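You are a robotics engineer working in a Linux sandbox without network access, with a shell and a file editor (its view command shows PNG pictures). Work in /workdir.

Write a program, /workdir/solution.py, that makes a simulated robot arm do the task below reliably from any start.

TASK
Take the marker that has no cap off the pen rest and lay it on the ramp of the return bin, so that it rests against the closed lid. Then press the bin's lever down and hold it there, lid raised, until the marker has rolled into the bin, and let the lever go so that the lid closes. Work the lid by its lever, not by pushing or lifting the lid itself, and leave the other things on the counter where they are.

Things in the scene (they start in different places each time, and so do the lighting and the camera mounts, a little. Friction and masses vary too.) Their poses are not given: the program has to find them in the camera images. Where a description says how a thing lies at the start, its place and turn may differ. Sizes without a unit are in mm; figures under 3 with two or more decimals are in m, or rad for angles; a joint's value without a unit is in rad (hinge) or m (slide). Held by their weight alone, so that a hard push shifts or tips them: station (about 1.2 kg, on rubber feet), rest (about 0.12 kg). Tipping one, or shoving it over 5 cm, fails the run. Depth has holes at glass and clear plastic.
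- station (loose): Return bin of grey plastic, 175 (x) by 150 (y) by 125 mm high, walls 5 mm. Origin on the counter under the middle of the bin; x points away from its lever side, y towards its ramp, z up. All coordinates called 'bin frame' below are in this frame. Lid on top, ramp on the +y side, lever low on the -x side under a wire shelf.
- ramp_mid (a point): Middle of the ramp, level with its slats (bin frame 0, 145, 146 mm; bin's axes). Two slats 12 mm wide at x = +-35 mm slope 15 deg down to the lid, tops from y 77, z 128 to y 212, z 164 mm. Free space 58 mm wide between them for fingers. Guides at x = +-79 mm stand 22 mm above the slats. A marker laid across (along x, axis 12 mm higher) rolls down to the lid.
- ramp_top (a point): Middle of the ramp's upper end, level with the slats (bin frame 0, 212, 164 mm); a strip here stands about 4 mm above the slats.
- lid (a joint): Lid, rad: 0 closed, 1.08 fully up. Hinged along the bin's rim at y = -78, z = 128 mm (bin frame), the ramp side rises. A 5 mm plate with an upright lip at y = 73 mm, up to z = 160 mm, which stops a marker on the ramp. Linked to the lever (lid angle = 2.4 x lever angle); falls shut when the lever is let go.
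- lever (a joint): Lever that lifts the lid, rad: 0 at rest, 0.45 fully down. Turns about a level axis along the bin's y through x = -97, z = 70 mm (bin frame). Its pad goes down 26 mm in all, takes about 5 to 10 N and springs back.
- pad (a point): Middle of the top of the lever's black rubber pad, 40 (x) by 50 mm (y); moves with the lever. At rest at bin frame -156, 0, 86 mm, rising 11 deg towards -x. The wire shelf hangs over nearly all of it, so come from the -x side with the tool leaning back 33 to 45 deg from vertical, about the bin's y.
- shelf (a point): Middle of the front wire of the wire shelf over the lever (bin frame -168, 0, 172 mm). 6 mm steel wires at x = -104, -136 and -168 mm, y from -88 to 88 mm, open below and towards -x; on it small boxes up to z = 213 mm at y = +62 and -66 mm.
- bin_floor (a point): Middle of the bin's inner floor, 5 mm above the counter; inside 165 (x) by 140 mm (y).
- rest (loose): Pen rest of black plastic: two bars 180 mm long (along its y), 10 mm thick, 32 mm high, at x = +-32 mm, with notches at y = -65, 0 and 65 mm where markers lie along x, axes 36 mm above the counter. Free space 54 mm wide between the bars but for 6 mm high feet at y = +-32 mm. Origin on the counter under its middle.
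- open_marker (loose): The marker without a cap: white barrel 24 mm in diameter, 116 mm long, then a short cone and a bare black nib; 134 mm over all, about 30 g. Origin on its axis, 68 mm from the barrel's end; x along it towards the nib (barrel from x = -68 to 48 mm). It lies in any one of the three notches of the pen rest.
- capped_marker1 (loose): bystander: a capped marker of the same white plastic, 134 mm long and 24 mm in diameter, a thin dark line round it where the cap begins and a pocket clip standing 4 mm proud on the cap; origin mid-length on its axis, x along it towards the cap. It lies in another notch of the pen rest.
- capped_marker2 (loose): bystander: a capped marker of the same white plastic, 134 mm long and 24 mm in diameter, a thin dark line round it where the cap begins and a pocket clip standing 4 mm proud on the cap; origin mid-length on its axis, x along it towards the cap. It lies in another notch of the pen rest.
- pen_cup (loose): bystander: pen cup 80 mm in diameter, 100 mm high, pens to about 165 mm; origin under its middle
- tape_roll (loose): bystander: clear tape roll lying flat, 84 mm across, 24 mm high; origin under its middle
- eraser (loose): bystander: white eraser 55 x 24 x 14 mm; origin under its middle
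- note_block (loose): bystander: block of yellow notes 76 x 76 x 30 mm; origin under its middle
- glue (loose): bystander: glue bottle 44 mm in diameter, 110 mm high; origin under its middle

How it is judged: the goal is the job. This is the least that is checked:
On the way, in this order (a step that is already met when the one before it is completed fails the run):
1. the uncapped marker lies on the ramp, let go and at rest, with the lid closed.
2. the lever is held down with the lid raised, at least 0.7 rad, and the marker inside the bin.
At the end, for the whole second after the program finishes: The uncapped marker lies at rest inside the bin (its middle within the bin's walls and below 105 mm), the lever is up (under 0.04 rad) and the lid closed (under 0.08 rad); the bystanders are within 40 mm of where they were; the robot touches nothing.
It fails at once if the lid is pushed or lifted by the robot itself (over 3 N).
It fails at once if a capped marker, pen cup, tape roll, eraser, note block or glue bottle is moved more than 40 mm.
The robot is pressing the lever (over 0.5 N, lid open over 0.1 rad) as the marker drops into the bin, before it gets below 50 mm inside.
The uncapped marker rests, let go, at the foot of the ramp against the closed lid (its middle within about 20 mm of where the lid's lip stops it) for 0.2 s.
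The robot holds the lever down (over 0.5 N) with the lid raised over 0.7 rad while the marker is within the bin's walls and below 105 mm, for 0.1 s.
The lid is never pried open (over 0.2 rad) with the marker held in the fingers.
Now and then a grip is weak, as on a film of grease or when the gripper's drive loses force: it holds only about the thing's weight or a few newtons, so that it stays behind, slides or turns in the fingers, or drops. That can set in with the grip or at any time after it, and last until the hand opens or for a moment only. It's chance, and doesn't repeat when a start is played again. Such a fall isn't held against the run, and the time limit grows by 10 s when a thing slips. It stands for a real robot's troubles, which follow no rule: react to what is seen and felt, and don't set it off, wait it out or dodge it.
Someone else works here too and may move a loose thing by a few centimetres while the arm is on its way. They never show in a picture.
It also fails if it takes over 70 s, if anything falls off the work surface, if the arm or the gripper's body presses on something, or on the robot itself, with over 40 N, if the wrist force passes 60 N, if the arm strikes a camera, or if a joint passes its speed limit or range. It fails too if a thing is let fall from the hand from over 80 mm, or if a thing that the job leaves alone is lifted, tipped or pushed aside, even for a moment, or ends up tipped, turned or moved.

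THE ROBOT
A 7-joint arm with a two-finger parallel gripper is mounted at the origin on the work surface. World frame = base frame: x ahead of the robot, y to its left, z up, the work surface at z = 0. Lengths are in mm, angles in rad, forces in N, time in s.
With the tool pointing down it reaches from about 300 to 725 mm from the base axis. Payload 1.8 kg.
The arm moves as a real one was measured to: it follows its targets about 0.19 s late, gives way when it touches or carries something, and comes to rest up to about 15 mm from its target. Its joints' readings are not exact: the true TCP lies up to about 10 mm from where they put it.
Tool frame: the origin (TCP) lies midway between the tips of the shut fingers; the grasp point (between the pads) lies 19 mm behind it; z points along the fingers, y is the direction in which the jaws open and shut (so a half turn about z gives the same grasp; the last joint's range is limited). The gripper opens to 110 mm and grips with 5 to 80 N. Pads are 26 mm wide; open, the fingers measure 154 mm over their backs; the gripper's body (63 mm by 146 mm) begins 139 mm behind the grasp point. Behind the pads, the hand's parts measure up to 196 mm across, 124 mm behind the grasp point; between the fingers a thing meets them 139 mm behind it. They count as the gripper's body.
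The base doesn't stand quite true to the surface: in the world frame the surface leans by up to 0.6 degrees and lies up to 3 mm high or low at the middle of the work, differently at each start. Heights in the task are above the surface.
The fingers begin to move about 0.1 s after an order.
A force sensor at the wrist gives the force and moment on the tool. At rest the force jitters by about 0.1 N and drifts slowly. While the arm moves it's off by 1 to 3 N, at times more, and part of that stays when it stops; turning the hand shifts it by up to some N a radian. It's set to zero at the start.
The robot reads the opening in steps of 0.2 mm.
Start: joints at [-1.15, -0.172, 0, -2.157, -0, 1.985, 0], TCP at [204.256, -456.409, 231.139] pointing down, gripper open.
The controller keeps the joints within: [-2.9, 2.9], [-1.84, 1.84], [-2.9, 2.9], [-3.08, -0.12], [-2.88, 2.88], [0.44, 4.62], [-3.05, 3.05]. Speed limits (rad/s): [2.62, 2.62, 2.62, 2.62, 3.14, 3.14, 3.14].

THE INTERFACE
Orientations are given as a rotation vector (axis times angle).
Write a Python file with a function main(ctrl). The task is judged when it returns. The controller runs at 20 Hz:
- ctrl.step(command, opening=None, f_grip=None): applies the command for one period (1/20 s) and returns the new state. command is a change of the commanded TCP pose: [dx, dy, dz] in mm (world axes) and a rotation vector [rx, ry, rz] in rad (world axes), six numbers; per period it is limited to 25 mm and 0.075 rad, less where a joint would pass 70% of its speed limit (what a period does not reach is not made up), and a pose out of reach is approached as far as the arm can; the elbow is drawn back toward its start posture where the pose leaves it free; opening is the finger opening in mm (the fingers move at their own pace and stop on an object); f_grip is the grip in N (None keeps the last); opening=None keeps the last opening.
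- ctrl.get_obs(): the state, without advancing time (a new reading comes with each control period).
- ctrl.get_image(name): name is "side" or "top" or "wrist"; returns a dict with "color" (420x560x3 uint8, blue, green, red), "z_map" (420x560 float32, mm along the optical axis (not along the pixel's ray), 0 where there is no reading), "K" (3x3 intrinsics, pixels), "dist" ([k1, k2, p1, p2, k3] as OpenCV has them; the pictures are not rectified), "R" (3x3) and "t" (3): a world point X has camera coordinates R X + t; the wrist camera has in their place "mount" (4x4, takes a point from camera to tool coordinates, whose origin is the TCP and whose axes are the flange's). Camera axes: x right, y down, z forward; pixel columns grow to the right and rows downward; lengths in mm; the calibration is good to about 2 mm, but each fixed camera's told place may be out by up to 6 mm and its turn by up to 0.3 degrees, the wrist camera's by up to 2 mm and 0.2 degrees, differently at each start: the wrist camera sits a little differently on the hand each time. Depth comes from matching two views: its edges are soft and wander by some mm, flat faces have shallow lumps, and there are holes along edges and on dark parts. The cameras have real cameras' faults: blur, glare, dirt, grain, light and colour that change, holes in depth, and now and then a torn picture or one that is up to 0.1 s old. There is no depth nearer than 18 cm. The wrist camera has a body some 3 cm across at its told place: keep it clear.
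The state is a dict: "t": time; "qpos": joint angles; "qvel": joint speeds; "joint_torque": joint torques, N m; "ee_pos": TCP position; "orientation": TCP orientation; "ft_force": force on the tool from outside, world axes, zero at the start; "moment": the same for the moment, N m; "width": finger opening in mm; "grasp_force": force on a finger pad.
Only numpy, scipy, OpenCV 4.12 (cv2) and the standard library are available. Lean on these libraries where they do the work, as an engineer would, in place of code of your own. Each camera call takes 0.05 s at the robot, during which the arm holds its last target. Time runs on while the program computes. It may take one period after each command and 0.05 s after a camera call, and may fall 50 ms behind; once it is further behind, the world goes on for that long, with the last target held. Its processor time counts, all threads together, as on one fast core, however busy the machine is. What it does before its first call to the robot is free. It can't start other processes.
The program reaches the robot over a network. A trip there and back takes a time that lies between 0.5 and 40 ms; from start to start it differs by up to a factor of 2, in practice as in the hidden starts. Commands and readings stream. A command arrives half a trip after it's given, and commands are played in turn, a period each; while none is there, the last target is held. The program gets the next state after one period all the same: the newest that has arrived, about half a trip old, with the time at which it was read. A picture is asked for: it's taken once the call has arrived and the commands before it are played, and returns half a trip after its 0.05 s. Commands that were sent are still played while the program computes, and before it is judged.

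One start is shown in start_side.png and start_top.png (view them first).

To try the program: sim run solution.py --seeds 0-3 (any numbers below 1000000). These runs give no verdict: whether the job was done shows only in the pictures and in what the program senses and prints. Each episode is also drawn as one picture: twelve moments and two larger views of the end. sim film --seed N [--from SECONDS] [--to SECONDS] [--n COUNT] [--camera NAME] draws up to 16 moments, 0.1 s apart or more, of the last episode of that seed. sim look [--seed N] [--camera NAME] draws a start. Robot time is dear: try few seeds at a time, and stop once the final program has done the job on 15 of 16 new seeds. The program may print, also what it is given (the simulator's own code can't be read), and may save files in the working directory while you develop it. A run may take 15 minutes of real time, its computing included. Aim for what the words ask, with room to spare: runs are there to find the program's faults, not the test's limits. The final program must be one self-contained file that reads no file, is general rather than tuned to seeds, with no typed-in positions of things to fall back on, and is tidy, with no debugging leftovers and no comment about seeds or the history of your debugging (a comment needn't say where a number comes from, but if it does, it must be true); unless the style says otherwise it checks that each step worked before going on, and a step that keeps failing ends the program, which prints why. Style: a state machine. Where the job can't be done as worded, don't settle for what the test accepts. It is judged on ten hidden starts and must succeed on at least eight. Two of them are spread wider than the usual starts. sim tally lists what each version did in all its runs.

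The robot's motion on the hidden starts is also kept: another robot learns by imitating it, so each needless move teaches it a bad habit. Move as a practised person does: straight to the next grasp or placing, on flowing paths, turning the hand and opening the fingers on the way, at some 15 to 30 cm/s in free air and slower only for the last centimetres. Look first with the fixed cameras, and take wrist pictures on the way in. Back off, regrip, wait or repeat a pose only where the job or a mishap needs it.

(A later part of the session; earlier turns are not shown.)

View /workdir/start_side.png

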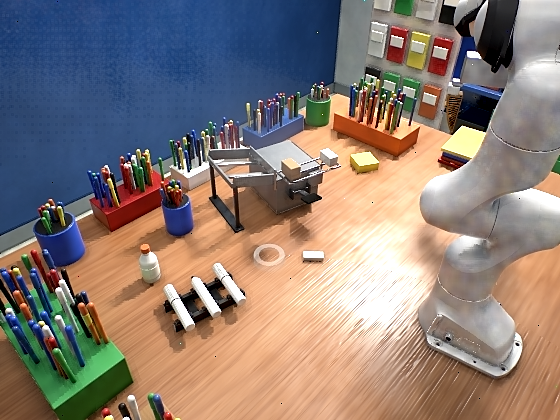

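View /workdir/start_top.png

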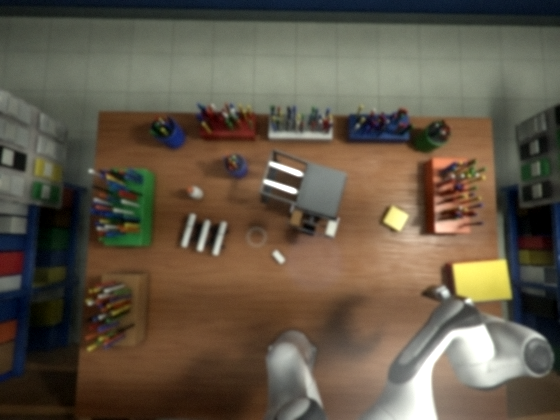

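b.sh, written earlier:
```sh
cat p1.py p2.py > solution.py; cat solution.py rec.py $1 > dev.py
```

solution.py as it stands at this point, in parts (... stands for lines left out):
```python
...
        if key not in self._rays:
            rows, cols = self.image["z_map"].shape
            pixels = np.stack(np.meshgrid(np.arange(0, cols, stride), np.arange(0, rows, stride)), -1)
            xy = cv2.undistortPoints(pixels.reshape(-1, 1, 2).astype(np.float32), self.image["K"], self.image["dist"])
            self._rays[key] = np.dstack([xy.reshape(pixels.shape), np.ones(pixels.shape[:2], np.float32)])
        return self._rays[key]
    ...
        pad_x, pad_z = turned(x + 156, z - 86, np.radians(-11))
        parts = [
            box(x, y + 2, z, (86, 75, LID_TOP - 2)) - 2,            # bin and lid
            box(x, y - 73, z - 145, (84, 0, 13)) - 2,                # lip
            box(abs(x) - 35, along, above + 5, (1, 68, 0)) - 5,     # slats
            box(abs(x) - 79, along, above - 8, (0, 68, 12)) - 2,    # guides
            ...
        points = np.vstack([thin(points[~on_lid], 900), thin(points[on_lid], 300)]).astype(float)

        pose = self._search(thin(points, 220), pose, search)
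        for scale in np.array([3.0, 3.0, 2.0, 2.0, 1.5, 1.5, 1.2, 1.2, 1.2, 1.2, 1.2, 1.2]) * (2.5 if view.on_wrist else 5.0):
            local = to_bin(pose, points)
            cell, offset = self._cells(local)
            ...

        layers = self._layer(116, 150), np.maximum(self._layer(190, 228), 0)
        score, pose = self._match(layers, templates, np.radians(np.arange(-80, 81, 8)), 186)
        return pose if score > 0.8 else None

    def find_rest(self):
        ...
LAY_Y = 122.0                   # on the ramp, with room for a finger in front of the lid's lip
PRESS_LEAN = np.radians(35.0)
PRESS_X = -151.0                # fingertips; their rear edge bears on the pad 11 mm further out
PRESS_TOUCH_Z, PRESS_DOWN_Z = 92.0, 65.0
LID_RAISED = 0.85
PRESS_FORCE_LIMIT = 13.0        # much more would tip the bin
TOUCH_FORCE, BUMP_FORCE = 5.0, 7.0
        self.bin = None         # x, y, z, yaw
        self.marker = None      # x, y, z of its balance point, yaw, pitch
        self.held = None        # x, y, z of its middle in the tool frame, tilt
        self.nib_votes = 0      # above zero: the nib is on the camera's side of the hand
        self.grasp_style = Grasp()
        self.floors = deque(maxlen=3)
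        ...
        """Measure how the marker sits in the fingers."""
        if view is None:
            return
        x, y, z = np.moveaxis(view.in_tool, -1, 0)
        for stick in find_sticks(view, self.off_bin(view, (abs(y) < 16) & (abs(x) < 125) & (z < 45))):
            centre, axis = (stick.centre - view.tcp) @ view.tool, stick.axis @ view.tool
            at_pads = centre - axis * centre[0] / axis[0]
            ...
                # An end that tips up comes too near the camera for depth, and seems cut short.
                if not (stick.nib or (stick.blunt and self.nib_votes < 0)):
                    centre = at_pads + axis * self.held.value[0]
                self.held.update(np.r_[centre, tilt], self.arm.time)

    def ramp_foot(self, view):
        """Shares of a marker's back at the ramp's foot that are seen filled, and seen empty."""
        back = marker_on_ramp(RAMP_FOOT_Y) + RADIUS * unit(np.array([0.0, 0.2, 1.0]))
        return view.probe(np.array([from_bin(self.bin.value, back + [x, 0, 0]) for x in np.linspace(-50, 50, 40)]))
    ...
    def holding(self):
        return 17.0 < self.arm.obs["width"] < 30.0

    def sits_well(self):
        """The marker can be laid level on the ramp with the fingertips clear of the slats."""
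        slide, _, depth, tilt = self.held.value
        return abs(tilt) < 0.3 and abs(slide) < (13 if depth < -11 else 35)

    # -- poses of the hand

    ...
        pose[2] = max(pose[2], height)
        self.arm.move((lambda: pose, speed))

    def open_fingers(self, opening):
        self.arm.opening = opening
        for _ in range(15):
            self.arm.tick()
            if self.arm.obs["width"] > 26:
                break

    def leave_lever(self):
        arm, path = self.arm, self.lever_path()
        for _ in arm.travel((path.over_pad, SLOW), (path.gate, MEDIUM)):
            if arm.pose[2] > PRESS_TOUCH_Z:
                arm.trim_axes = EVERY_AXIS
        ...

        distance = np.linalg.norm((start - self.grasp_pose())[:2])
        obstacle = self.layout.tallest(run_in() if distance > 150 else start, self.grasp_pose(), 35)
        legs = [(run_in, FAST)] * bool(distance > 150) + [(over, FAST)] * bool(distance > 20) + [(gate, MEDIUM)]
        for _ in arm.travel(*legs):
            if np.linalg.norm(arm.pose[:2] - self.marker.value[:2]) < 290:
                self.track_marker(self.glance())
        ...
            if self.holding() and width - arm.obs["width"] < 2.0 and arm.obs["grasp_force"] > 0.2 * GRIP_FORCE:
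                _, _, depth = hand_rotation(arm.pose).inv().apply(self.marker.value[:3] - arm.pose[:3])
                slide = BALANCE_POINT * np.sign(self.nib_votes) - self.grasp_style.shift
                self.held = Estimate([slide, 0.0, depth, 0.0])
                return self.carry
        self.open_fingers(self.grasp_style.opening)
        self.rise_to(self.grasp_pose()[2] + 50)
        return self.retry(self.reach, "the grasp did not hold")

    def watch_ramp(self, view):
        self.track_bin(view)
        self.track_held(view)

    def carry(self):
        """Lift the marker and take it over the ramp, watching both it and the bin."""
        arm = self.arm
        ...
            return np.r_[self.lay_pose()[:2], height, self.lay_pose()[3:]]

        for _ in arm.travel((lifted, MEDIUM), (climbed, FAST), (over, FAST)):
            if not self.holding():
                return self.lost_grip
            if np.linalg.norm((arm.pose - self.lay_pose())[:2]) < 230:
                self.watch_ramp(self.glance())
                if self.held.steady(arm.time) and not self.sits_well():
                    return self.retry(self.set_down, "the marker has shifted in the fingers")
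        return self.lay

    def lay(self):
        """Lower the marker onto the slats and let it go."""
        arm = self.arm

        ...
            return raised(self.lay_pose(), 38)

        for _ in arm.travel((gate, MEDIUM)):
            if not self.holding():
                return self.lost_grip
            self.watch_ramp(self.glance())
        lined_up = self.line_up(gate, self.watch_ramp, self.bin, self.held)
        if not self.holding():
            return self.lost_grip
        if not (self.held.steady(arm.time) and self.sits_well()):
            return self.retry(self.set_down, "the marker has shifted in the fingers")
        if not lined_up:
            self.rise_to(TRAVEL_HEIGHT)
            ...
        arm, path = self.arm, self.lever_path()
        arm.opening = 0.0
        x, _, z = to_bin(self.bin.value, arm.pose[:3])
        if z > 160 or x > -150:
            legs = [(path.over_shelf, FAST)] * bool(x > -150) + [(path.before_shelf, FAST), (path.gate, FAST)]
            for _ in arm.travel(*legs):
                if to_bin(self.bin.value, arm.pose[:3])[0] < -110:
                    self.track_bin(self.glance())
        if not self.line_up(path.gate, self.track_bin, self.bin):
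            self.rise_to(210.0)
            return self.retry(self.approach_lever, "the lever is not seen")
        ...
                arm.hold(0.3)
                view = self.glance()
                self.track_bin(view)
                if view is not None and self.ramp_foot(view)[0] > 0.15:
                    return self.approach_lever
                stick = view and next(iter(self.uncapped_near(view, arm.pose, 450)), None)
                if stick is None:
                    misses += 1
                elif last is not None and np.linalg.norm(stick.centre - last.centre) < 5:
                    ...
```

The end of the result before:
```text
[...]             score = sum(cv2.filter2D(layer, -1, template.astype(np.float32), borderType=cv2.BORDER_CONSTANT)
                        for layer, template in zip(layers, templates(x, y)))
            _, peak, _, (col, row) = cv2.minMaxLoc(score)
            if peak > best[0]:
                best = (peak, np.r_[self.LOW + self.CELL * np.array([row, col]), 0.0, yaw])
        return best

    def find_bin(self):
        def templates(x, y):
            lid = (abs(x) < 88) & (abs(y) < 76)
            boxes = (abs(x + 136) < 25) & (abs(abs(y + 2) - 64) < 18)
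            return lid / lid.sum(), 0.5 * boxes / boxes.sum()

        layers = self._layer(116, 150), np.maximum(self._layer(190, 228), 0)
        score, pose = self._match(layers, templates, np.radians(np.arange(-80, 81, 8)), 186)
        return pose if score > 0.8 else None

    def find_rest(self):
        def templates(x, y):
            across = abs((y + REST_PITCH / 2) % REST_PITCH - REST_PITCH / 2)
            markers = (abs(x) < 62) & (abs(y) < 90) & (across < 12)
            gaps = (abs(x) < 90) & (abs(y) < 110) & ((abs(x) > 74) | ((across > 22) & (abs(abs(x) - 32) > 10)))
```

```bash
cd /workdir; python3 - <<'E'
s=open('p2.py').read()
def rep(a,b):
    global s
    assert a in s,a
    s=s.replace(a,b)
rep("        self.nib_votes = 0      #","        self.held_unseen = 0    # pictures in a row that did not show it there\n        self.nib_votes = 0      #")
rep("        x, y, z = np.moveaxis(view.in_tool, -1, 0)\n        for stick","        self.held_unseen += 1\n        x, y, z = np.moveaxis(view.in_tool, -1, 0)\n        for stick")
rep("                self.held.update(np.r_[centre, tilt], self.arm.time)\n","                self.held.update(np.r_[centre, tilt], self.arm.time)\n                self.held_unseen = 0\n                return\n")
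rep('''    def sits_well(self):
        """The marker can be laid level on the ramp with the fingertips clear of the slats."""
        slide, _, depth, tilt = self.held.value
        return abs(tilt) < 0.3 and abs(slide) < (13 if depth < -11 else 35)
''','''    def grip_trouble(self):
        """The state to go to if the marker can no longer be laid level on the ramp with the
        fingertips clear of the slats; else None."""
        if not self.holding():
            return self.lost_grip
        slide, _, depth, tilt = self.held.value
        askew = abs(tilt) > 0.3 or abs(slide) > (13 if depth < -11 else 35)
        if self.held_unseen >= 3 or (askew and self.held.steady(self.arm.time)):
            return self.retry(self.set_down, "the marker has shifted in the fingers")
        return None
''')
rep("                self.held = Estimate([slide, 0.0, depth, 0.0])\n","                self.held, self.held_unseen = Estimate([slide, 0.0, depth, 0.0]), 0\n")
rep('''            if not self.holding():
                return self.lost_grip
            if np.linalg.norm((arm.pose - self.lay_pose())[:2]) < 230:
                self.watch_ramp(self.glance())
                if self.held.steady(arm.time) and not self.sits_well():
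                    return self.retry(self.set_down, "the marker has shifted in the fingers")
''','''            if np.linalg.norm((arm.pose - self.lay_pose())[:2]) < 260:
                self.watch_ramp(self.glance())
            if trouble := self.grip_trouble():
                return trouble
''')
rep('''            if not self.holding():
                return self.lost_grip
            self.watch_ramp(self.glance())
        lined_up = self.line_up(gate, self.watch_ramp, self.bin, self.held)
        if not self.holding():
            return self.lost_grip
        if not (self.held.steady(arm.time) and self.sits_well()):
            return self.retry(self.set_down, "the marker has shifted in the fingers")
''','''            self.watch_ramp(self.glance())
            if trouble := self.grip_trouble():
                return trouble
        lined_up = self.line_up(gate, self.watch_ramp, self.bin, self.held)
        if trouble := self.grip_trouble():
            return trouble
''')
rep('''    def watch_ramp(self, view):
        self.track_bin(view)
        self.track_held(view)

''','')
rep('''    def ramp_foot(self''','''    def watch_ramp(self, view):
        self.track_bin(view)
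        self.track_held(view)

    def ramp_foot(self''')
rep('''        legs = [(run_in, FAST)] * bool(distance > 150) + [(over, FAST)] * bool(distance > 20) + [(gate, MEDIUM)]
''','''        legs = [(run_in, FAST), (over, FAST), (gate, MEDIUM)]
        legs = legs if distance > 150 else legs[1:] if distance > 20 else legs[2:]
''')
rep('''        if z > 160 or x > -150:
            legs = [(path.over_shelf, FAST)] * bool(x > -150) + [(path.before_shelf, FAST), (path.gate, FAST)]
            for _ in arm.travel(*legs):
                if to_bin(self.bin.value, arm.pose[:3])[0] < -110:
                    self.track_bin(self.glance())
''','''        legs = [(path.over_shelf, FAST), (path.before_shelf, FAST), (path.gate, FAST)]
        legs = legs if x > -150 else legs[1:] if z > 160 else legs[2:]
        for _ in arm.travel(*legs):
            if to_bin(self.bin.value, arm.pose[:3])[0] < -110:
                self.track_bin(self.glance())
''')
rep('''                if view is not None and self.ramp_foot(view)[0] > 0.15:
                    return self.approach_lever
''','''                if view is not None and self.ramp_foot(view)[0] > 0.15:
                    self.rise_to(TRAVEL_HEIGHT - 30)
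                    return self.approach_lever
''')
rep("def open_fingers(self, opening):\n","def open_fingers(self, opening):\n        \"\"\"Open, and wait only until the marker is free.\"\"\"\n")
rep("    def leave_lever(self):\n","    def leave_lever(self):\n        \"\"\"Let the pad come up, then draw out from under the shelf.\"\"\"\n")
rep("92.0, 65.0\nLID_RAISED = 0.85","92.0, 65.0\nLID_RAISED = 0.85               # of 1.08 when fully up")
open('p2.py','w').write(s)
s=open('p1.py').read()
rep("score > 0.8 else","score > 0.65 else")
rep("13)) - 2,                # lip","13)) - 2,               # lip")
rep("        for scale in np.array([3.0, 3.0, 2.0, 2.0, 1.5, 1.5, 1.2, 1.2, 1.2, 1.2, 1.2, 1.2]) * (2.5 if view.on_wrist else 5.0):","        for scale in np.repeat([7.5, 5.0, 3.75, 3.0], [2, 2, 2, 6]) * (1 if view.on_wrist else 2):")
rep("            xy = cv2.undistortPoints(pixels.reshape(-1, 1, 2).astype(np.float32), self.image[\"K\"], self.image[\"dist\"])","            flat = pixels.reshape(-1, 1, 2).astype(np.float32)\n            xy = cv2.undistortPoints(flat, self.image[\"K\"], self.image[\"dist\"])")
open('p1.py','w').write(s)
E
sh b.sh; awk 'length>120{print FILENAME": "FNR}' solution.py; sed -n '330,$p' solution.py | head -420
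```

```bash
cd /workdir; sed -n '750,$p' solution.py
```

```text
            markers = (abs(x) < 62) & (abs(y) < 90) & (across < 12)
            gaps = (abs(x) < 90) & (abs(y) < 110) & ((abs(x) > 74) | ((across > 22) & (abs(abs(x) - 32) > 10)))
            return [markers / markers.sum() - gaps / gaps.sum()]

        score, pose = self._match([self._layer(24, 62)], templates, np.radians(np.arange(-90, 90, 10)), 138)
        return pose if score > 1.3 else None

    def free_spot(self, near):
        """The place closest to `near` with bare counter all round it; None if there is none."""
        top, side = self.maps
        taken = (top > 9) | ((top < -50) & ((side < -50) | (side > 9)))
        taken = cv2.morphologyEx(taken.astype(np.uint8), cv2.MORPH_OPEN, np.ones((2, 2), np.uint8))
        room = cv2.distanceTransform(1 - taken, cv2.DIST_L2, 5) * self.CELL
        places = self.LOW + self.CELL * np.argwhere(room > 80)
        reach = np.linalg.norm(places, axis=1)
        cost = np.linalg.norm(places - near[:2], axis=1) - 4 * np.minimum(room[room > 80], 140)
        cost[(reach < 330) | (reach > 620) | (places[:, 0] < 260)] = np.inf
        return places[cost.argmin()] if np.isfinite(cost).any() else None

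    def tallest(self, start, end, radius):
        """Height of the tallest thing within `radius` of the line between two places."""
        mask = np.zeros(self.SHAPE, np.uint8)
        a, b = (tuple(int(v) for v in np.rint((p[:2] - self.LOW) / self.CELL)[::-1]) for p in (start, end))
        cv2.line(mask, a, b, 1, int(2 * radius / self.CELL))
        return max(float(h[mask > 0].max(initial=0.0)) for h in self.maps)


# ---------------------------------------------------------------- markers

@dataclass
class Stick:
    """A white bar of a marker's size."""
    centre: np.ndarray
    axis: np.ndarray
    cap_line: float = 0.0       # depth of the darkest ring, as a share of the barrel's brightness
    nib: bool = False           # a cone was seen at the end to which the axis points
    blunt: bool = False         # that end was seen to be square
    whole: bool = False         # the stretch where a cap would begin was in view

    @property
    def uncapped(self):
        if self.nib:
            return self.cap_line < 0.2
        return self.blunt and self.whole and self.cap_line < 0.04

    def pose(self, facing):
        """Balance point, yaw and pitch; of the two opposite yaws, the one nearer to `facing`."""
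        point = self.centre + self.axis * (-BALANCE_POINT if self.nib else BALANCE_POINT)
        axis = self.axis * np.copysign(1.0, self.axis @ rot_z(facing)[:, 0])
        return np.r_[point, np.arctan2(axis[1], axis[0]), np.arcsin(axis[2])]


def patches(view, keep):
    """Point sets of the connected patches among the kept pixels; glare holes do not part them."""
    linked = keep | (view.white & view.holes) if view.on_wrist else keep
    count, labels = cv2.connectedComponents(cv2.morphologyEx(linked.astype(np.uint8), cv2.MORPH_CLOSE, np.ones((3, 3))))
    points, labels = view.points[keep], labels[keep]
    sizes = np.bincount(labels, minlength=count)
    return [points[labels == i].astype(float) for i in np.flatnonzero(sizes >= 60)]


def split_axis(points, centre, axis):
    """Each point's place along an axis, and its offset from it."""
    along = (points - centre) @ axis
    return along, points - centre - along[:, None] * axis


def best_line(points):
    """The line through two of the points that has the most points close to it."""
    sample = thin(points, 150)
    pairs = np.random.default_rng(0).integers(len(sample), size=(2, 80))
    origin, axis = sample[pairs[0]], sample[pairs[1]] - sample[pairs[0]]
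    axis /= np.linalg.norm(axis, axis=1, keepdims=True) + 1e-9
    offset = sample - origin[:, None]
    away = (offset ** 2).sum(2) - np.einsum("ijk,ik->ij", offset, axis) ** 2
    best = np.maximum(1 - away / 16.0 ** 2, 0).sum(1).argmax()
    centre, axis = origin[best], axis[best]
    for _ in range(2):
        close = np.linalg.norm(split_axis(points, centre, axis)[1], axis=1) < 17
        centre = points[close].mean(0)
        axis = np.linalg.eigh(np.cov(points[close].T))[1][:, 2] if close.sum() > 3 else axis
    return centre, axis, close


def fit_barrel(points, centre, axis):
    """Refine the axis of a cylinder of the marker's radius; also gives the typical error."""
    points = thin(points, 300)
    for scale in (5.0, 3.0, 2.0, 1.5, 1.5):
        along, offset = split_axis(points, centre, axis)
        distance = np.linalg.norm(offset, axis=1) + 1e-9
        normal, error = offset / distance[:, None], distance - RADIUS
        jacobian = np.c_[normal, normal * along[:, None] / 50]
        weighted = jacobian.T / (1 + (error / scale) ** 2) ** 2
        step = np.linalg.solve(weighted @ jacobian + 0.5 * np.eye(6), weighted @ error)
        centre, axis = centre + step[:3], unit(axis + step[3:] / 50)
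    return centre, axis, np.median(abs(error))


def read_cap_line(view, stick):
    """Look along the barrel for the dark ring at which a cap begins."""
    across = unit(np.cross(stick.axis, view.eye - stick.centre))
    spine = stick.centre + RADIUS * np.cross(across, stick.axis) + np.arange(-36.0, 37.0)[:, None] * stick.axis
    seen = view.sees(spine - 7 * across) & view.sees(spine + 7 * across)
    profile = np.mean([view.sample(spine + side * across) for side in (-5, -2.5, 0, 2.5, 5)], axis=0)
    dip = 1 - profile[6:-6] / np.maximum(np.minimum(profile[:-12], profile[12:]), 1)
    usable = seen[:-12] & seen[6:-6] & seen[12:]
    stick.cap_line = dip[usable].max(initial=0.0)
    stick.whole = usable[8:-8].all()


def measure_stick(view, points, centre, axis):
    """Turn white points along a line into a Stick; None if they are not shaped like a marker."""
    sight = unit(view.eye - centre)
    centre = centre + 9.0 * unit(np.cross(np.cross(sight, axis), axis))
    if view.on_wrist:
        centre, axis, error = fit_barrel(points, centre, axis)
        if error > 2.0:
            return None
        axis = axis * np.sign(axis @ view.tool[:, 0])
    along, offset = split_axis(points, centre, axis)
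    low, high = np.percentile(along, [0.3, 99.7])
    side = offset @ unit(np.cross(axis, sight))
    width = np.ptp(np.percentile(side, [3, 97]))
    if not (25 < high - low < LENGTH + 22 and 13 < width < 32):
        return None

    stick = Stick(centre + axis * (low + high) / 2, axis)
    if view.on_wrist:
        # The end beyond the fingers is the one to measure from; the other is mostly hidden.
        radius = np.linalg.norm(offset, axis=1)
        last = along > high - 3
        cone = (along > high - 20) & (radius > 6.5) & (radius < 10.5)
        if not view.sees(centre + np.outer(high + np.array([-6.0, 0.0, 6.0]), axis)).all():
            return None
        stick.nib = np.ptp(side[last]) < 0.75 * width and np.median(radius[last]) < 9 and cone.sum() >= 3
        if stick.nib:
            shoulder = np.median(along[cone] - (RADIUS - radius[cone]) / CONE_SLOPE)
            stick.centre = centre + axis * (shoulder - SHOULDER)
        else:
            stick.centre = centre + axis * (high - LENGTH / 2)
            stick.blunt = view.probe(centre + RADIUS * sight + np.outer(high + np.arange(4.0, 13.0), axis))[1] > 0.3
    elif high - low > 105:
        stick.blunt = True      # from afar the cone cannot be told
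    else:
        return None
    read_cap_line(view, stick)
    return stick


def find_sticks(view, keep):
    sticks = []
    for points in patches(view, keep):
        for _ in range(4):
            centre, axis, close = best_line(points)
            stick = measure_stick(view, points[close], centre, axis) if close.sum() >= 60 else None
            if stick is not None:
                sticks.append(stick)
            points = points[~close]
            if len(points) < max(60, 0.3 * close.sum()):
                break
    return sticks


# ---------------------------------------------------------------- the arm

FAST, MEDIUM, SLOW = 270.0, 150.0, 65.0     # mm/s
TRAVEL_HEIGHT = 245.0
EVERY_AXIS, HEIGHT_ONLY, NO_AXIS = np.ones(6), np.eye(6)[2], np.zeros(6)


def hand_rotation(pose):
    """Fingers down, the camera's side of the hand towards `yaw`, the wrist drawn back by `lean`
    and swung to the right by `roll`."""
    return Rotation.from_euler("ZYX", [pose[3], -pose[4], np.pi + pose[5]])


def raised(pose, by):
    return pose + [0.0, 0.0, by, 0.0, 0.0, 0.0]


class Arm:
    """Moves the hand along waypoints. A lead point runs from one to the next at a set speed; the
    command is its moving average, which rounds corners and eases starts and stops. Heights are
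    above the counter."""

    LAG = 0.225                 # from a command to its effect in the readings
    PATH_SCALE = np.array([1.0, 1.0, 1.0, 230.0, 230.0, 230.0])     # mm of path per mm, or per rad
    TRIM_LIMIT = np.array([25.0, 25.0, 25.0, 0.1, 0.1, 0.1])
    EASING = np.convolve(np.ones(7), np.ones(4)) / 28

    def __init__(self, ctrl):
        self.ctrl = ctrl
        self.obs = ctrl.get_obs()
        self.floor = 0.0        # the counter's height according to the joint readings
        self.opening, self.grip = None, None
        self.ticks = 0
        self.lead = self.pose
        self.trail = deque([self.lead] * len(self.EASING), maxlen=len(self.EASING))
        self.history = deque([np.r_[self.obs["t"], self.lead]] * 2, maxlen=12)
        self.sent = self.lead[:3], hand_rotation(self.lead)
        self.trim = np.zeros(6)             # makes up for where the arm settles off its target
        self.trim_axes = EVERY_AXIS
        self.miss = np.zeros(3)             # how far the hand is off its path
        self.forces = deque([self.obs["ft_force"]], maxlen=3)

    @property
    def pose(self):
        yaw, pitch, roll = Rotation.from_rotvec(self.obs["orientation"]).as_euler("ZYX")
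        return np.r_[self.obs["ee_pos"] - self.floor * UP, yaw, -pitch, roll % (2 * np.pi) - np.pi]

    @property
    def force(self):
        return np.mean(self.forces, axis=0)

    @property
    def time(self):
        return self.obs["t"]

    def tick(self):
        """Run for one period."""
        self.trail.append(self.lead)
        eased = self.EASING @ np.array(self.trail)
        position = eased[:3] + self.trim[:3] + 0.5 * self.miss
        rotation = Rotation.from_rotvec(self.trim[3:]) * hand_rotation(eased)
        command = np.r_[position - self.sent[0], (rotation * self.sent[1].inv()).as_rotvec()]
        self.obs = self.ctrl.step(command, opening=self.opening, f_grip=self.grip)
        self.sent = position, rotation
        self.ticks += 1
        self.forces.append(self.obs["ft_force"])
        self.history.append(np.r_[self.time, eased])
        self._update_trim()

    def _update_trim(self):
        times, *tracks = np.array(self.history).T
        due, before = (np.array([np.interp(self.time - lag, times, track) for track in tracks])
                       for lag in (self.LAG, self.LAG + 0.1))
        miss = due[:3] - self.obs["ee_pos"]
        velocity = (due - before)[:3] / 0.1
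        miss -= velocity * (miss @ velocity) / (velocity @ velocity + 40.0 ** 2)    # lateness is no offset
        twist = (hand_rotation(due) * Rotation.from_rotvec(self.obs["orientation"]).inv()).as_rotvec()
        self.miss += 0.6 * (miss - self.miss) * self.trim_axes[:3]
        rate = np.r_[3.2 * miss, twist - np.clip(twist, -0.015, 0.015)]
        self.trim = np.clip(self.trim + PERIOD * rate * self.trim_axes, -self.TRIM_LIMIT, self.TRIM_LIMIT)

    def advance(self, goal, speed):
        """One period towards `goal`; True when the lead point has got there."""
        gap = raised(goal, self.floor) - self.lead
        share = min(1.0, speed * PERIOD / max(np.linalg.norm(gap * self.PATH_SCALE), 1e-9))
        self.lead = self.lead + share * gap
        self.tick()
        return share == 1.0

    def travel(self, *legs):
        """Yield once a period along (waypoint, speed) legs. A waypoint is a function, so that it
        follows what the cameras see. The hand is still moving when this ends."""
        for waypoint, speed in legs:
            arrived = False
            while not arrived:
                arrived = self.advance(waypoint(), speed)
                yield

    def settle(self, waypoint, tolerance, timeout=1.2):
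        """Yield once a period until the hand itself is at the waypoint."""
        deadline = self.time + timeout
        while self.time < deadline and np.linalg.norm((self.pose - waypoint())[:3]) > tolerance:
            self.advance(waypoint(), SLOW)
            yield

    def move(self, *legs):
        for _ in self.travel(*legs):
            pass

    def hold(self, seconds):
        for _ in range(round(seconds / PERIOD)):
            self.tick()

    def stop_here(self):
        """Drop the rest of the move, as after a touch."""
        self.lead = raised(self.pose, self.floor)
        self.trail.extend([self.lead] * len(self.EASING))

    def wrist_view(self):
        """A wrist picture, placed with the hand's pose at the moment it was taken."""
        before = self.ctrl.get_obs()
        image = self.ctrl.get_image("wrist")
        after = self.obs = self.ctrl.get_obs()
        share = np.clip(1 - 0.035 / max(after["t"] - before["t"], 1e-3), 0, 1)
        start, end = (Rotation.from_rotvec(obs["orientation"]) for obs in (before, after))
        tool = Rotation.from_rotvec(share * (end * start.inv()).as_rotvec()) * start
        tcp = before["ee_pos"] + share * (after["ee_pos"] - before["ee_pos"])
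        return View(image, tcp, tool.as_matrix(), after["width"])


class Estimate:
    """A position, followed by angles, that is measured again and again."""

    def __init__(self, value):
        self.value = np.asarray(value, float)
        self.seen_at = -np.inf
        self.shift = np.inf     # how far the last measurement lay from the one before

    def update(self, value, now):
        self.shift = np.linalg.norm((value - self.value)[:3]) if now - self.seen_at < 1.5 else np.inf
        self.value = self.value + (0.6 if self.shift < 4 else 1.0) * (value - self.value)
        self.seen_at = now

    def steady(self, now):
        return now - self.seen_at < 0.7 and self.shift < 6


# ---------------------------------------------------------------- the job

GRIP_FORCE = 25.0
RELEASE_OPENING = 42.0
LAY_Y = 122.0                   # on the ramp, with room for a finger in front of the lid's lip
PRESS_LEAN = np.radians(35.0)
PRESS_X = -151.0                # fingertips; their rear edge bears on the pad 11 mm further out
PRESS_TOUCH_Z, PRESS_DOWN_Z = 92.0, 65.0
LID_RAISED = 0.85               # of 1.08 when fully up
PRESS_FORCE_LIMIT = 13.0        # much more would tip the bin
TOUCH_FORCE, BUMP_FORCE = 5.0, 7.0


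@dataclass(frozen=True)
class Grasp:
    opening: float = 52.0
    depth: float = 17.0         # how far the fingertips go past the marker's axis
    shift: float = 0.0          # along the marker


class Failure(Exception):
    """The job cannot go on."""


class Job:
    """The state machine. Each state is a method that returns the next state, or None at the end.

    survey > reach > grasp > carry > lay > withdraw > approach_lever > press > hold_open > let_go
    After a slip, lost_grip, set_down and search lead back into this chain.
    """

    TRIES = 4

    def __init__(self, ctrl):
        self.model = BinModel()
        self.ctrl = ctrl
        self.arm = Arm(ctrl)
        self.layout = None
        self.bin = None         # x, y, z, yaw
        self.marker = None      # x, y, z of its balance point, yaw, pitch
        self.held = None        # x, y, z of its middle in the tool frame, tilt
        self.held_unseen = 0    # pictures in a row that did not show it there
        self.nib_votes = 0      # above zero: the nib is on the camera's side of the hand
        self.grasp_style = Grasp()
        self.floors = deque(maxlen=3)
        self.last_look = 0
        self.setbacks = Counter()

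    def run(self):
        state = self.survey
        while state is not None:
            state = state()

    def retry(self, state, reason):
        print(f"{self.arm.time:.1f} s: {reason}")
        self.setbacks[reason] += 1
        if self.setbacks[reason] >= self.TRIES:
            raise Failure(f"{reason}, {self.TRIES} times")
        return state

    # -- looking

    def glance(self, every=4):
        """A wrist view if `every` periods have passed since the last one, else None."""
        if self.arm.ticks - self.last_look < every:
            return None
        self.last_look = self.arm.ticks
        try:
            view = self.arm.wrist_view()
        except BadPicture:
            return None
        self.floors.append(view.floor)
        self.arm.floor = float(np.median(self.floors))
        return view

    def fixed_view(self, name):
        try:
            return View(self.ctrl.get_image(name))
        except BadPicture:
            return None

    def off_bin(self, view, keep):
        """Of the pixels in `keep`, those that show neither the bin nor the counter."""
        keep = keep & view.valid & (view.points[..., 2] > 7)
        points = view.points[keep]
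        keep[keep] = self.model.distance(to_bin(self.bin.value, points)) > 5
        return keep

    def markers_near(self, view, place, radius):
        x, y, z = np.moveaxis(view.points, -1, 0)
        near = (np.hypot(x - float(place[0]), y - float(place[1])) < radius) & (z < 200)
        sticks = find_sticks(view, self.off_bin(view, near & view.white))
        return [s for s in sticks if s.centre[2] > 0.7 * RADIUS and abs(s.axis[2]) < 0.6]

    def uncapped_near(self, view, place, radius):
        """The uncapped markers in view, the most certain first."""
        found = [s for s in self.markers_near(view, place, radius) if s.uncapped]
        return sorted(found, key=lambda s: (not s.nib, s.cap_line + np.linalg.norm(s.centre[:2] - place[:2]) / 3000))

    def track_marker(self, view):
        if view is None:
            return
        for stick in self.uncapped_near(view, self.marker.value, 190):
            if abs(stick.centre[2] - self.marker.value[2]) < 28 and (stick.nib or self.nib_votes <= 0):
                self.marker.update(stick.pose(facing=self.marker.value[3]), self.arm.time)
                self.nib_votes = 0.7 * self.nib_votes + (1 if stick.nib else -1)
                return

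    def track_bin(self, view):
        if view is not None and (pose := self.model.fit(view, self.bin.value, search=48)) is not None:
```

```text
            self.bin.update(pose, self.arm.time)

    def track_held(self, view):
        """Measure how the marker sits in the fingers."""
        if view is None:
            return
        self.held_unseen += 1
        x, y, z = np.moveaxis(view.in_tool, -1, 0)
        for stick in find_sticks(view, self.off_bin(view, (abs(y) < 16) & (abs(x) < 125) & (z < 45))):
            centre, axis = (stick.centre - view.tcp) @ view.tool, stick.axis @ view.tool
            at_pads = centre - axis * centre[0] / axis[0]
            tilt = np.arctan2(-axis[2], axis[0])
            if abs(at_pads[1]) < 5 and -45 < at_pads[2] < 6:
                # An end that tips up comes too near the camera for depth, and seems cut short.
                if not (stick.nib or (stick.blunt and self.nib_votes < 0)):
                    centre = at_pads + axis * self.held.value[0]
                self.held.update(np.r_[centre, tilt], self.arm.time)
                self.held_unseen = 0
                return

    def watch_ramp(self, view):
        self.track_bin(view)
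        self.track_held(view)

    def ramp_foot(self, view):
        """Shares of a marker's back at the ramp's foot that are seen filled, and seen empty."""
        back = marker_on_ramp(RAMP_FOOT_Y) + RADIUS * unit(np.array([0.0, 0.2, 1.0]))
        return view.probe(np.array([from_bin(self.bin.value, back + [x, 0, 0]) for x in np.linspace(-50, 50, 40)]))

    def lid_top(self, view):
        """Shares of the closed lid's place, near its free edge, that are seen filled, and seen empty."""
        spots = [[x, y, LID_TOP] for x in range(-40, 51, 6) for y in (30, 40, 50)]
        return view.probe(np.array([from_bin(self.bin.value, spot) for spot in spots]))

    def lid_angle(self):
        """The raised lid's angle according to the top camera; None if it does not show."""
        if (view := self.fixed_view("top")) is None:
            return None
        x, y, z = to_bin(self.bin.value, view.points[view.valid & (view.points[..., 2] > 160)]).T
        y, z = y - LID_HINGE[0], z - LID_HINGE[1]
        on_lid = (abs(x - 15) < 55) & (y > 10) & (y < 115) & (np.hypot(y, z) < 135)
        return np.median(np.arctan2(z[on_lid] - 5, y[on_lid])) if on_lid.sum() > 30 else None

    def white_at_foot(self):
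        """The side camera shows a white bar at the ramp's foot."""
        if (view := self.fixed_view("side")) is None:
            return True
        middle = marker_on_ramp(RAMP_FOOT_Y)
        shares = []
        for lift in (-4.0, 2.0, 8.0):
            line = np.array([from_bin(self.bin.value, middle + [x, 0, lift]) for x in range(-30, 51, 4)])
            u, v = view.pixels(line)
            in_front = ~view.holes[v, u] & (np.linalg.norm(view.points[v, u] - line, axis=1) > 90)    # the arm
            shares.append(np.mean(view.white[v, u] & ~in_front))
        return max(shares) > 0.7

    def holding(self):
        return 17.0 < self.arm.obs["width"] < 30.0

    def grip_trouble(self):
        """The state to go to if the marker can no longer be laid level on the ramp with the
        fingertips clear of the slats; else None."""
        if not self.holding():
            return self.lost_grip
        slide, _, depth, tilt = self.held.value
        askew = abs(tilt) > 0.3 or abs(slide) > (13 if depth < -11 else 35)
        if self.held_unseen >= 3 or (askew and self.held.steady(self.arm.time)):
            return self.retry(self.set_down, "the marker has shifted in the fingers")
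        return None

    # -- poses of the hand

    def grasp_pose(self, style=None):
        style = style or self.grasp_style
        x, y, z, yaw, pitch = self.marker.value
        pose = np.array([x, y, z, yaw, pitch - np.clip(pitch, -0.04, 0.04), 0.0])
        pose[:3] += hand_rotation(pose).apply([style.shift, 0.0, style.depth])
        pose[2] = max(pose[2], 3.0 + 13.0 * abs(np.sin(pose[4])))
        return pose

    def lay_pose(self):
        """Where the hand is when the marker lies level across the slats."""
        tilt = self.held.value[3]
        spot = from_bin(self.bin.value, marker_on_ramp(LAY_Y))
        pose = np.r_[spot, self.bin.value[3], np.clip(tilt, -0.03, 0.03) - tilt, 0.0]
        pose[:3] -= hand_rotation(pose).apply(self.held.value[:3])
        return pose

    @cached_property
    def lever_roll(self):
        """Leaning straight back would fold the elbow to its stop, so the wrist also swings sideways,
        to the side on which it is further from the base."""
        turn = self.bin.value[3] - bearing(self.bin.value)
        side = 1.0 if turn > -0.04 else -1.0
        return side * np.clip(0.62 - 1.1 * side * turn, 0.0, 0.48)

    def lever_path(self):
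        """Waypoints from over the shelf to the pad pressed down, by name."""
        roll = self.lever_roll

        def point(x, y, z, lean, rolled=1.0):
            return lambda: np.r_[from_bin(self.bin.value, [x, y, z]), self.bin.value[3], lean, rolled * roll]

        return SimpleNamespace(
            over_shelf=point(-140, 50, 250, 0.15, 0.4),
            before_shelf=point(-215, 0, 212, 0.3, 0.8),
            gate=point(-192, 0, 145, 0.48),
            under_shelf=point(PRESS_X - 5, 0, PRESS_TOUCH_Z + 12, PRESS_LEAN),
            over_pad=point(PRESS_X, 0, PRESS_TOUCH_Z + 5, PRESS_LEAN),
            down=point(PRESS_X, 0, PRESS_DOWN_Z, PRESS_LEAN))

    # -- small moves

    def line_up(self, gate, track, *estimates):
        """Go on only when the targets have been seen twice in one place and the hand is on its path."""
        arm = self.arm
        deadline = arm.time + 2.5
        while arm.time < deadline:
            if all(e.steady(arm.time) for e in estimates) and np.linalg.norm(arm.miss[:2]) < 9:
                return True
            arm.advance(gate(), MEDIUM)
            track(self.glance(every=3))
        return False

    def rise_to(self, height, speed=MEDIUM):
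        pose = raised(self.arm.lead, -self.arm.floor)
        pose[2] = max(pose[2], height)
        self.arm.move((lambda: pose, speed))

    def open_fingers(self, opening):
        """Open, and wait only until the marker is free."""
        self.arm.opening = opening
        for _ in range(15):
            self.arm.tick()
            if self.arm.obs["width"] > 26:
                break

    def leave_lever(self):
        """Let the pad come up, then draw out from under the shelf."""
        arm, path = self.arm, self.lever_path()
        for _ in arm.travel((path.over_pad, SLOW), (path.gate, MEDIUM)):
            if arm.pose[2] > PRESS_TOUCH_Z:
                arm.trim_axes = EVERY_AXIS
        arm.trim_axes = EVERY_AXIS
        arm.hold(0.5)

    # -- states

    def survey(self):
        """Find the bin, the pen rest and the likeliest notch with the fixed cameras."""
        top, side = self.fixed_view("top"), self.fixed_view("side")
        if top is None or side is None:
            return self.retry(self.survey, "the counter is not seen")
        self.layout = Layout([top, side])
        bin_pose, rest = self.layout.find_bin(), self.layout.find_rest()
        if bin_pose is None or rest is None:
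            return self.retry(self.survey, "the bin or the pen rest is not found")
        fits = [pose for view in (top, side) if (pose := self.model.fit(view, bin_pose, search=16)) is not None]
        self.bin = Estimate(np.mean(fits or [bin_pose], axis=0))

        sticks = self.markers_near(side, rest, 140)

        def cap_line(notch):
            return max((s.cap_line for s in sticks if np.linalg.norm(s.centre - notch) < 30), default=0.12)

        notches = [from_bin(rest, [0.0, y, REST_AXIS_HEIGHT]) for y in (0.0, -REST_PITCH, REST_PITCH)]
        self.marker = Estimate(np.r_[min(notches, key=cap_line), rest[3], 0.0])
        return self.reach

    def reach(self):
        """Bring the open fingers down round the marker, steering by the wrist camera."""
        arm = self.arm
        arm.opening, arm.grip = self.grasp_style.opening, GRIP_FORCE
        start = arm.pose

        def run_in():
            pose = self.grasp_pose()
            pose[:2] += 130 * unit(start[:2] - pose[:2])
            pose[2] = TRAVEL_HEIGHT
            return pose

        def over():
            pose = self.grasp_pose()
            pose[2] = max(min(pose[2] + 115, start[2]), pose[2] + 50, obstacle + 20)
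            return pose

        def gate():
            return raised(self.grasp_pose(), 40)

        distance = np.linalg.norm((start - self.grasp_pose())[:2])
        obstacle = self.layout.tallest(run_in() if distance > 150 else start, self.grasp_pose(), 35)
        legs = [(run_in, FAST), (over, FAST), (gate, MEDIUM)]
        legs = legs if distance > 150 else legs[1:] if distance > 20 else legs[2:]
        for _ in arm.travel(*legs):
            if np.linalg.norm(arm.pose[:2] - self.marker.value[:2]) < 290:
                self.track_marker(self.glance())
        if not self.line_up(gate, self.track_marker, self.marker):
            return self.retry(self.search, "the marker is not seen where it should be")

        aimed, unloaded = self.marker.value, arm.force
        for _ in chain(arm.travel((self.grasp_pose, SLOW)), arm.settle(self.grasp_pose, 6.0)):
            if arm.pose[2] > self.grasp_pose()[2] + 18:
                self.track_marker(self.glance())
            moved = np.linalg.norm((self.marker.value - aimed)[:2]) > 10
            if moved or (arm.force - unloaded)[2] > BUMP_FORCE:
                arm.stop_here()
                self.rise_to(gate()[2] + 10)
                return self.retry(self.reach, "the marker has moved" if moved else "the fingers met something")
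        return self.grasp

    def grasp(self):
        """Close the fingers and check that they hold a marker."""
        arm = self.arm
        arm.opening = 0.0
        for _ in range(16):
            width = arm.obs["width"]
            arm.tick()
            if self.holding() and width - arm.obs["width"] < 2.0 and arm.obs["grasp_force"] > 0.2 * GRIP_FORCE:
                _, _, depth = hand_rotation(arm.pose).inv().apply(self.marker.value[:3] - arm.pose[:3])
                slide = BALANCE_POINT * np.sign(self.nib_votes) - self.grasp_style.shift
                self.held, self.held_unseen = Estimate([slide, 0.0, depth, 0.0]), 0
                return self.carry
        self.open_fingers(self.grasp_style.opening)
        self.rise_to(self.grasp_pose()[2] + 50)
        return self.retry(self.reach, "the grasp did not hold")

    def carry(self):
        """Lift the marker and take it over the ramp, watching both it and the bin."""
        arm = self.arm
        start = arm.pose
        height = max(215.0, self.layout.tallest(start, self.lay_pose(), 30) + 20)

        def lifted():
            return raised(start, 70)

        def climbed():
            pose = start + 0.4 * (self.lay_pose() - start)
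            pose[2] = height
            return pose

        def over():
            return np.r_[self.lay_pose()[:2], height, self.lay_pose()[3:]]

        for _ in arm.travel((lifted, MEDIUM), (climbed, FAST), (over, FAST)):
            if np.linalg.norm((arm.pose - self.lay_pose())[:2]) < 260:
                self.watch_ramp(self.glance())
            if trouble := self.grip_trouble():
                return trouble
        return self.lay

    def lay(self):
        """Lower the marker onto the slats and let it go."""
        arm = self.arm

        def gate():
            return raised(self.lay_pose(), 38)

        for _ in arm.travel((gate, MEDIUM)):
            self.watch_ramp(self.glance())
            if trouble := self.grip_trouble():
                return trouble
        lined_up = self.line_up(gate, self.watch_ramp, self.bin, self.held)
        if trouble := self.grip_trouble():
            return trouble
        if not lined_up:
            self.rise_to(TRAVEL_HEIGHT)
            return self.retry(self.lay, "the ramp is not seen")

        aimed, unloaded = self.lay_pose(), arm.force
        for _ in chain(arm.travel((self.lay_pose, SLOW)), arm.settle(self.lay_pose, 2.5, timeout=0.9)):
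            if not self.holding():
                break
            self.watch_ramp(self.glance())
            touched = (arm.force - unloaded)[2] > TOUCH_FORCE
            moved = np.linalg.norm((self.lay_pose() - aimed)[:2]) > 8
            if moved or (touched and arm.pose[2] > aimed[2] + 10):
                arm.stop_here()
                self.rise_to(gate()[2])
                for _ in arm.settle(gate, 4.0):
                    self.watch_ramp(self.glance())
                return self.retry(self.lay, "the marker is not in line with the ramp")
            if touched:
                arm.stop_here()
                break
        self.open_fingers(RELEASE_OPENING)
        return self.withdraw

    def withdraw(self):
        """Rise from the ramp and see the marker lie against the lid."""
        arm = self.arm
        clear = raised(arm.pose, 75)
        for _ in arm.travel((lambda: clear, MEDIUM), (self.lever_path().over_shelf, FAST)):
            if arm.pose[2] > clear[2] - 35 and (view := self.glance()) is not None:
                if self.ramp_foot(view)[0] > 0.15:
                    return self.approach_lever
        return self.retry(self.search, "the marker is not at the foot of the ramp")

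    def approach_lever(self):
        """Swing over the shelf and in under it, closing the fingers and leaning the hand back."""
        arm, path = self.arm, self.lever_path()
        arm.opening = 0.0
        x, _, z = to_bin(self.bin.value, arm.pose[:3])
        legs = [(path.over_shelf, FAST), (path.before_shelf, FAST), (path.gate, FAST)]
        legs = legs if x > -150 else legs[1:] if z > 160 else legs[2:]
        for _ in arm.travel(*legs):
            if to_bin(self.bin.value, arm.pose[:3])[0] < -110:
                self.track_bin(self.glance())
        if not self.line_up(path.gate, self.track_bin, self.bin):
            self.rise_to(210.0)
            return self.retry(self.approach_lever, "the lever is not seen")

        aimed, unloaded = path.over_pad(), arm.force
        for _ in chain(arm.travel((path.under_shelf, MEDIUM), (path.over_pad, SLOW)), arm.settle(path.over_pad, 9.0)):
            self.track_bin(self.glance())
            moved = np.linalg.norm((path.over_pad() - aimed)[:2]) > 14
            if moved or (np.linalg.norm(arm.force - unloaded) > BUMP_FORCE and arm.pose[2] > aimed[2] + 3):
                arm.stop_here()
                arm.move((path.gate, MEDIUM))
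                return self.retry(self.approach_lever, "the bin has moved" if moved else "the hand met something")
        return self.press

    def press(self):
        """Push the pad down until the lid is up."""
        arm, down = self.arm, self.lever_path().down
        unloaded = arm.force
        for _ in chain(arm.travel((down, 40.0)), arm.settle(down, 3.5, timeout=0.8)):
            if arm.pose[2] < PRESS_TOUCH_Z + 2:
                arm.trim_axes = HEIGHT_ONLY         # the rubber pad holds the fingertips sideways
            if (arm.force - unloaded)[2] > PRESS_FORCE_LIMIT:
                break

        arm.trim_axes = NO_AXIS
        for _ in range(8):
            angle = self.lid_angle()
            if (arm.pose[2] < down()[2] + 1.5) if angle is None else (angle > LID_RAISED):
                return self.hold_open
            if (arm.force - unloaded)[2] > PRESS_FORCE_LIMIT or arm.pose[2] < PRESS_DOWN_Z - 10:
                break
            arm.lead = raised(arm.lead, -2.0)
            arm.hold(0.2)
        self.leave_lever()
        return self.retry(self.approach_lever, "the lid did not rise")

    def hold_open(self):
        """Keep the lever down until the marker has left the ramp and had time to drop."""
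        for _ in range(6):
            gone = not self.white_at_foot()
            self.arm.hold(0.25)
            if gone:
                break
        return self.let_go

    def let_go(self):
        """Let the lever rise, draw back, and see the ramp empty and the lid closed."""
        arm = self.arm
        self.leave_lever()
        for _ in range(16):
            if (view := self.glance()) is not None:
                self.track_bin(view)
                if self.lid_top(view)[0] > 0.15 and self.ramp_foot(view)[0] < 0.1:
                    print("done: the marker is in the bin and the lid is closed")
                    return None
            arm.tick()
        return self.retry(self.approach_lever, "the marker did not roll in")

    # -- states after a mishap

    def lost_grip(self):
        """The fingers have closed further: the marker is gone, or hangs by its tip."""
        self.arm.hold(0.2)
        return self.retry(self.set_down if self.arm.obs["width"] > 4 else self.search, "the marker has slipped")

    def set_down(self):
        """Put a badly held marker on bare counter, to take it up afresh."""
        arm = self.arm
        spot = self.layout.free_spot(arm.pose)
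        if spot is None:
            raise Failure("there is no room to set the marker down")
        low = np.r_[spot, 9.0, bearing(spot), -np.clip(self.held.value[3], -0.3, 0.3), 0.0]
        height = self.layout.tallest(arm.pose, spot, 75) + 60
        self.rise_to(height)
        arm.move((lambda: raised(low, max(height, 80.0)), FAST), (lambda: raised(low, 80.0), FAST))
        arm.hold(0.3)
        unloaded = arm.force
        for _ in chain(arm.travel((lambda: low, SLOW)), arm.settle(lambda: low, 2.0)):
            if (arm.force - unloaded)[2] > TOUCH_FORCE:
                arm.stop_here()
                break
        self.open_fingers(RELEASE_OPENING)
        arm.hold(0.3)
        self.marker = Estimate(np.r_[spot, RADIUS, low[3], 0.0])
        return self.search

    def search(self):
        """Find the marker again: first under the hand, then wherever it may have rolled."""
        arm = self.arm
        arm.opening = Grasp().opening
        self.rise_to(max(100.0, self.layout.tallest(arm.pose, arm.pose, 50) + 30))
        for place in chain([None], self.lookouts()):
            if place is not None:
                self.rise_to(TRAVEL_HEIGHT - 30, FAST)
                arm.move((lambda: place, FAST))
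            last, misses, deadline = None, 0, arm.time + 5.0
            while misses < 2 and arm.time < deadline:
                arm.hold(0.3)
                view = self.glance()
                self.track_bin(view)
                if view is not None and self.ramp_foot(view)[0] > 0.15:
                    self.rise_to(TRAVEL_HEIGHT - 30)
                    return self.approach_lever
                stick = view and next(iter(self.uncapped_near(view, arm.pose, 450)), None)
                if stick is None:
                    misses += 1
                elif last is not None and np.linalg.norm(stick.centre - last.centre) < 5:
                    self.marker = Estimate(stick.pose(facing=bearing(stick.centre)))
                    self.nib_votes = 0
                    self.grasp_style = self.choose_grasp(view, stick)
                    return self.reach
                last = stick
        raise Failure("the marker cannot be found")

    def lookouts(self):
        """Poses from which to look for the marker, the likeliest first."""
        def above(point, yaw):
            place = point[:2] - 70 * rot_z(yaw)[:2, 0]      # in front of the fingers, where the camera sees it
            place *= np.clip(np.linalg.norm(place), 320, 660) / np.linalg.norm(place)
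            return np.r_[place, TRAVEL_HEIGHT, yaw, 0.0, 0.0]

        start = self.arm.pose
        side = self.fixed_view("side")
        sticks = self.uncapped_near(side, start, 600) if side else []
        for stick in [s for s in sticks if s.centre[2] < 60][:2]:
            yield above(stick.centre, stick.pose(facing=bearing(stick.centre))[3])
        round_bin = [from_bin(self.bin.value, spot) for spot in ([0, 200, 0], [-200, 100, 0], [-100, -200, 0])]
        for point in [self.marker.value, start, *round_bin]:
            yield above(point, self.bin.value[3])

    def choose_grasp(self, view, stick):
        """A way to take the marker where it lies without touching anything else."""
        points = view.points[view.valid & (view.points[..., 2] > 8)]
        along, offset = split_axis(points, stick.centre, stick.axis)
        others = points[(abs(along) > 80) | (np.linalg.norm(offset, axis=1) > RADIUS + 4)]
        obstacles = np.vstack([others, self.model.surface() @ rot_z(self.bin.value[3]).T + self.bin.value[:3]])
        obstacles = obstacles[np.linalg.norm(obstacles[:, :2] - stick.centre[:2], axis=1) < 160]
        for shift, depth, opening in product((0.0, -9.0, 9.0, -26.0, 26.0), (17.0, 8.0), (52.0, 38.0)):
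            style = Grasp(opening, depth, shift)
            pose = self.grasp_pose(style)
            x, y, z = ((obstacles - pose[:3]) @ hand_rotation(pose).as_matrix()).T
            fingers = (z < 3) & (abs(x) < 17) & (abs(y) > 10) & (abs(y) < opening / 2 + np.minimum(7 - 0.4 * z, 40))
            body = (z < -135) & (abs(x) < 38) & (abs(y) < 85)
            camera = (z < -195) & (x > 0) & (x < 95) & (abs(y) < 55)
            if np.sum(fingers | body | camera) < 6 and 290 < np.linalg.norm(pose[:2]) < 730:
                return style
        raise Failure("the marker lies where the hand cannot get at it")


def main(ctrl):
    try:
        Job(ctrl).run()
    except Failure as reason:
        print(f"stopped: {reason}")
```

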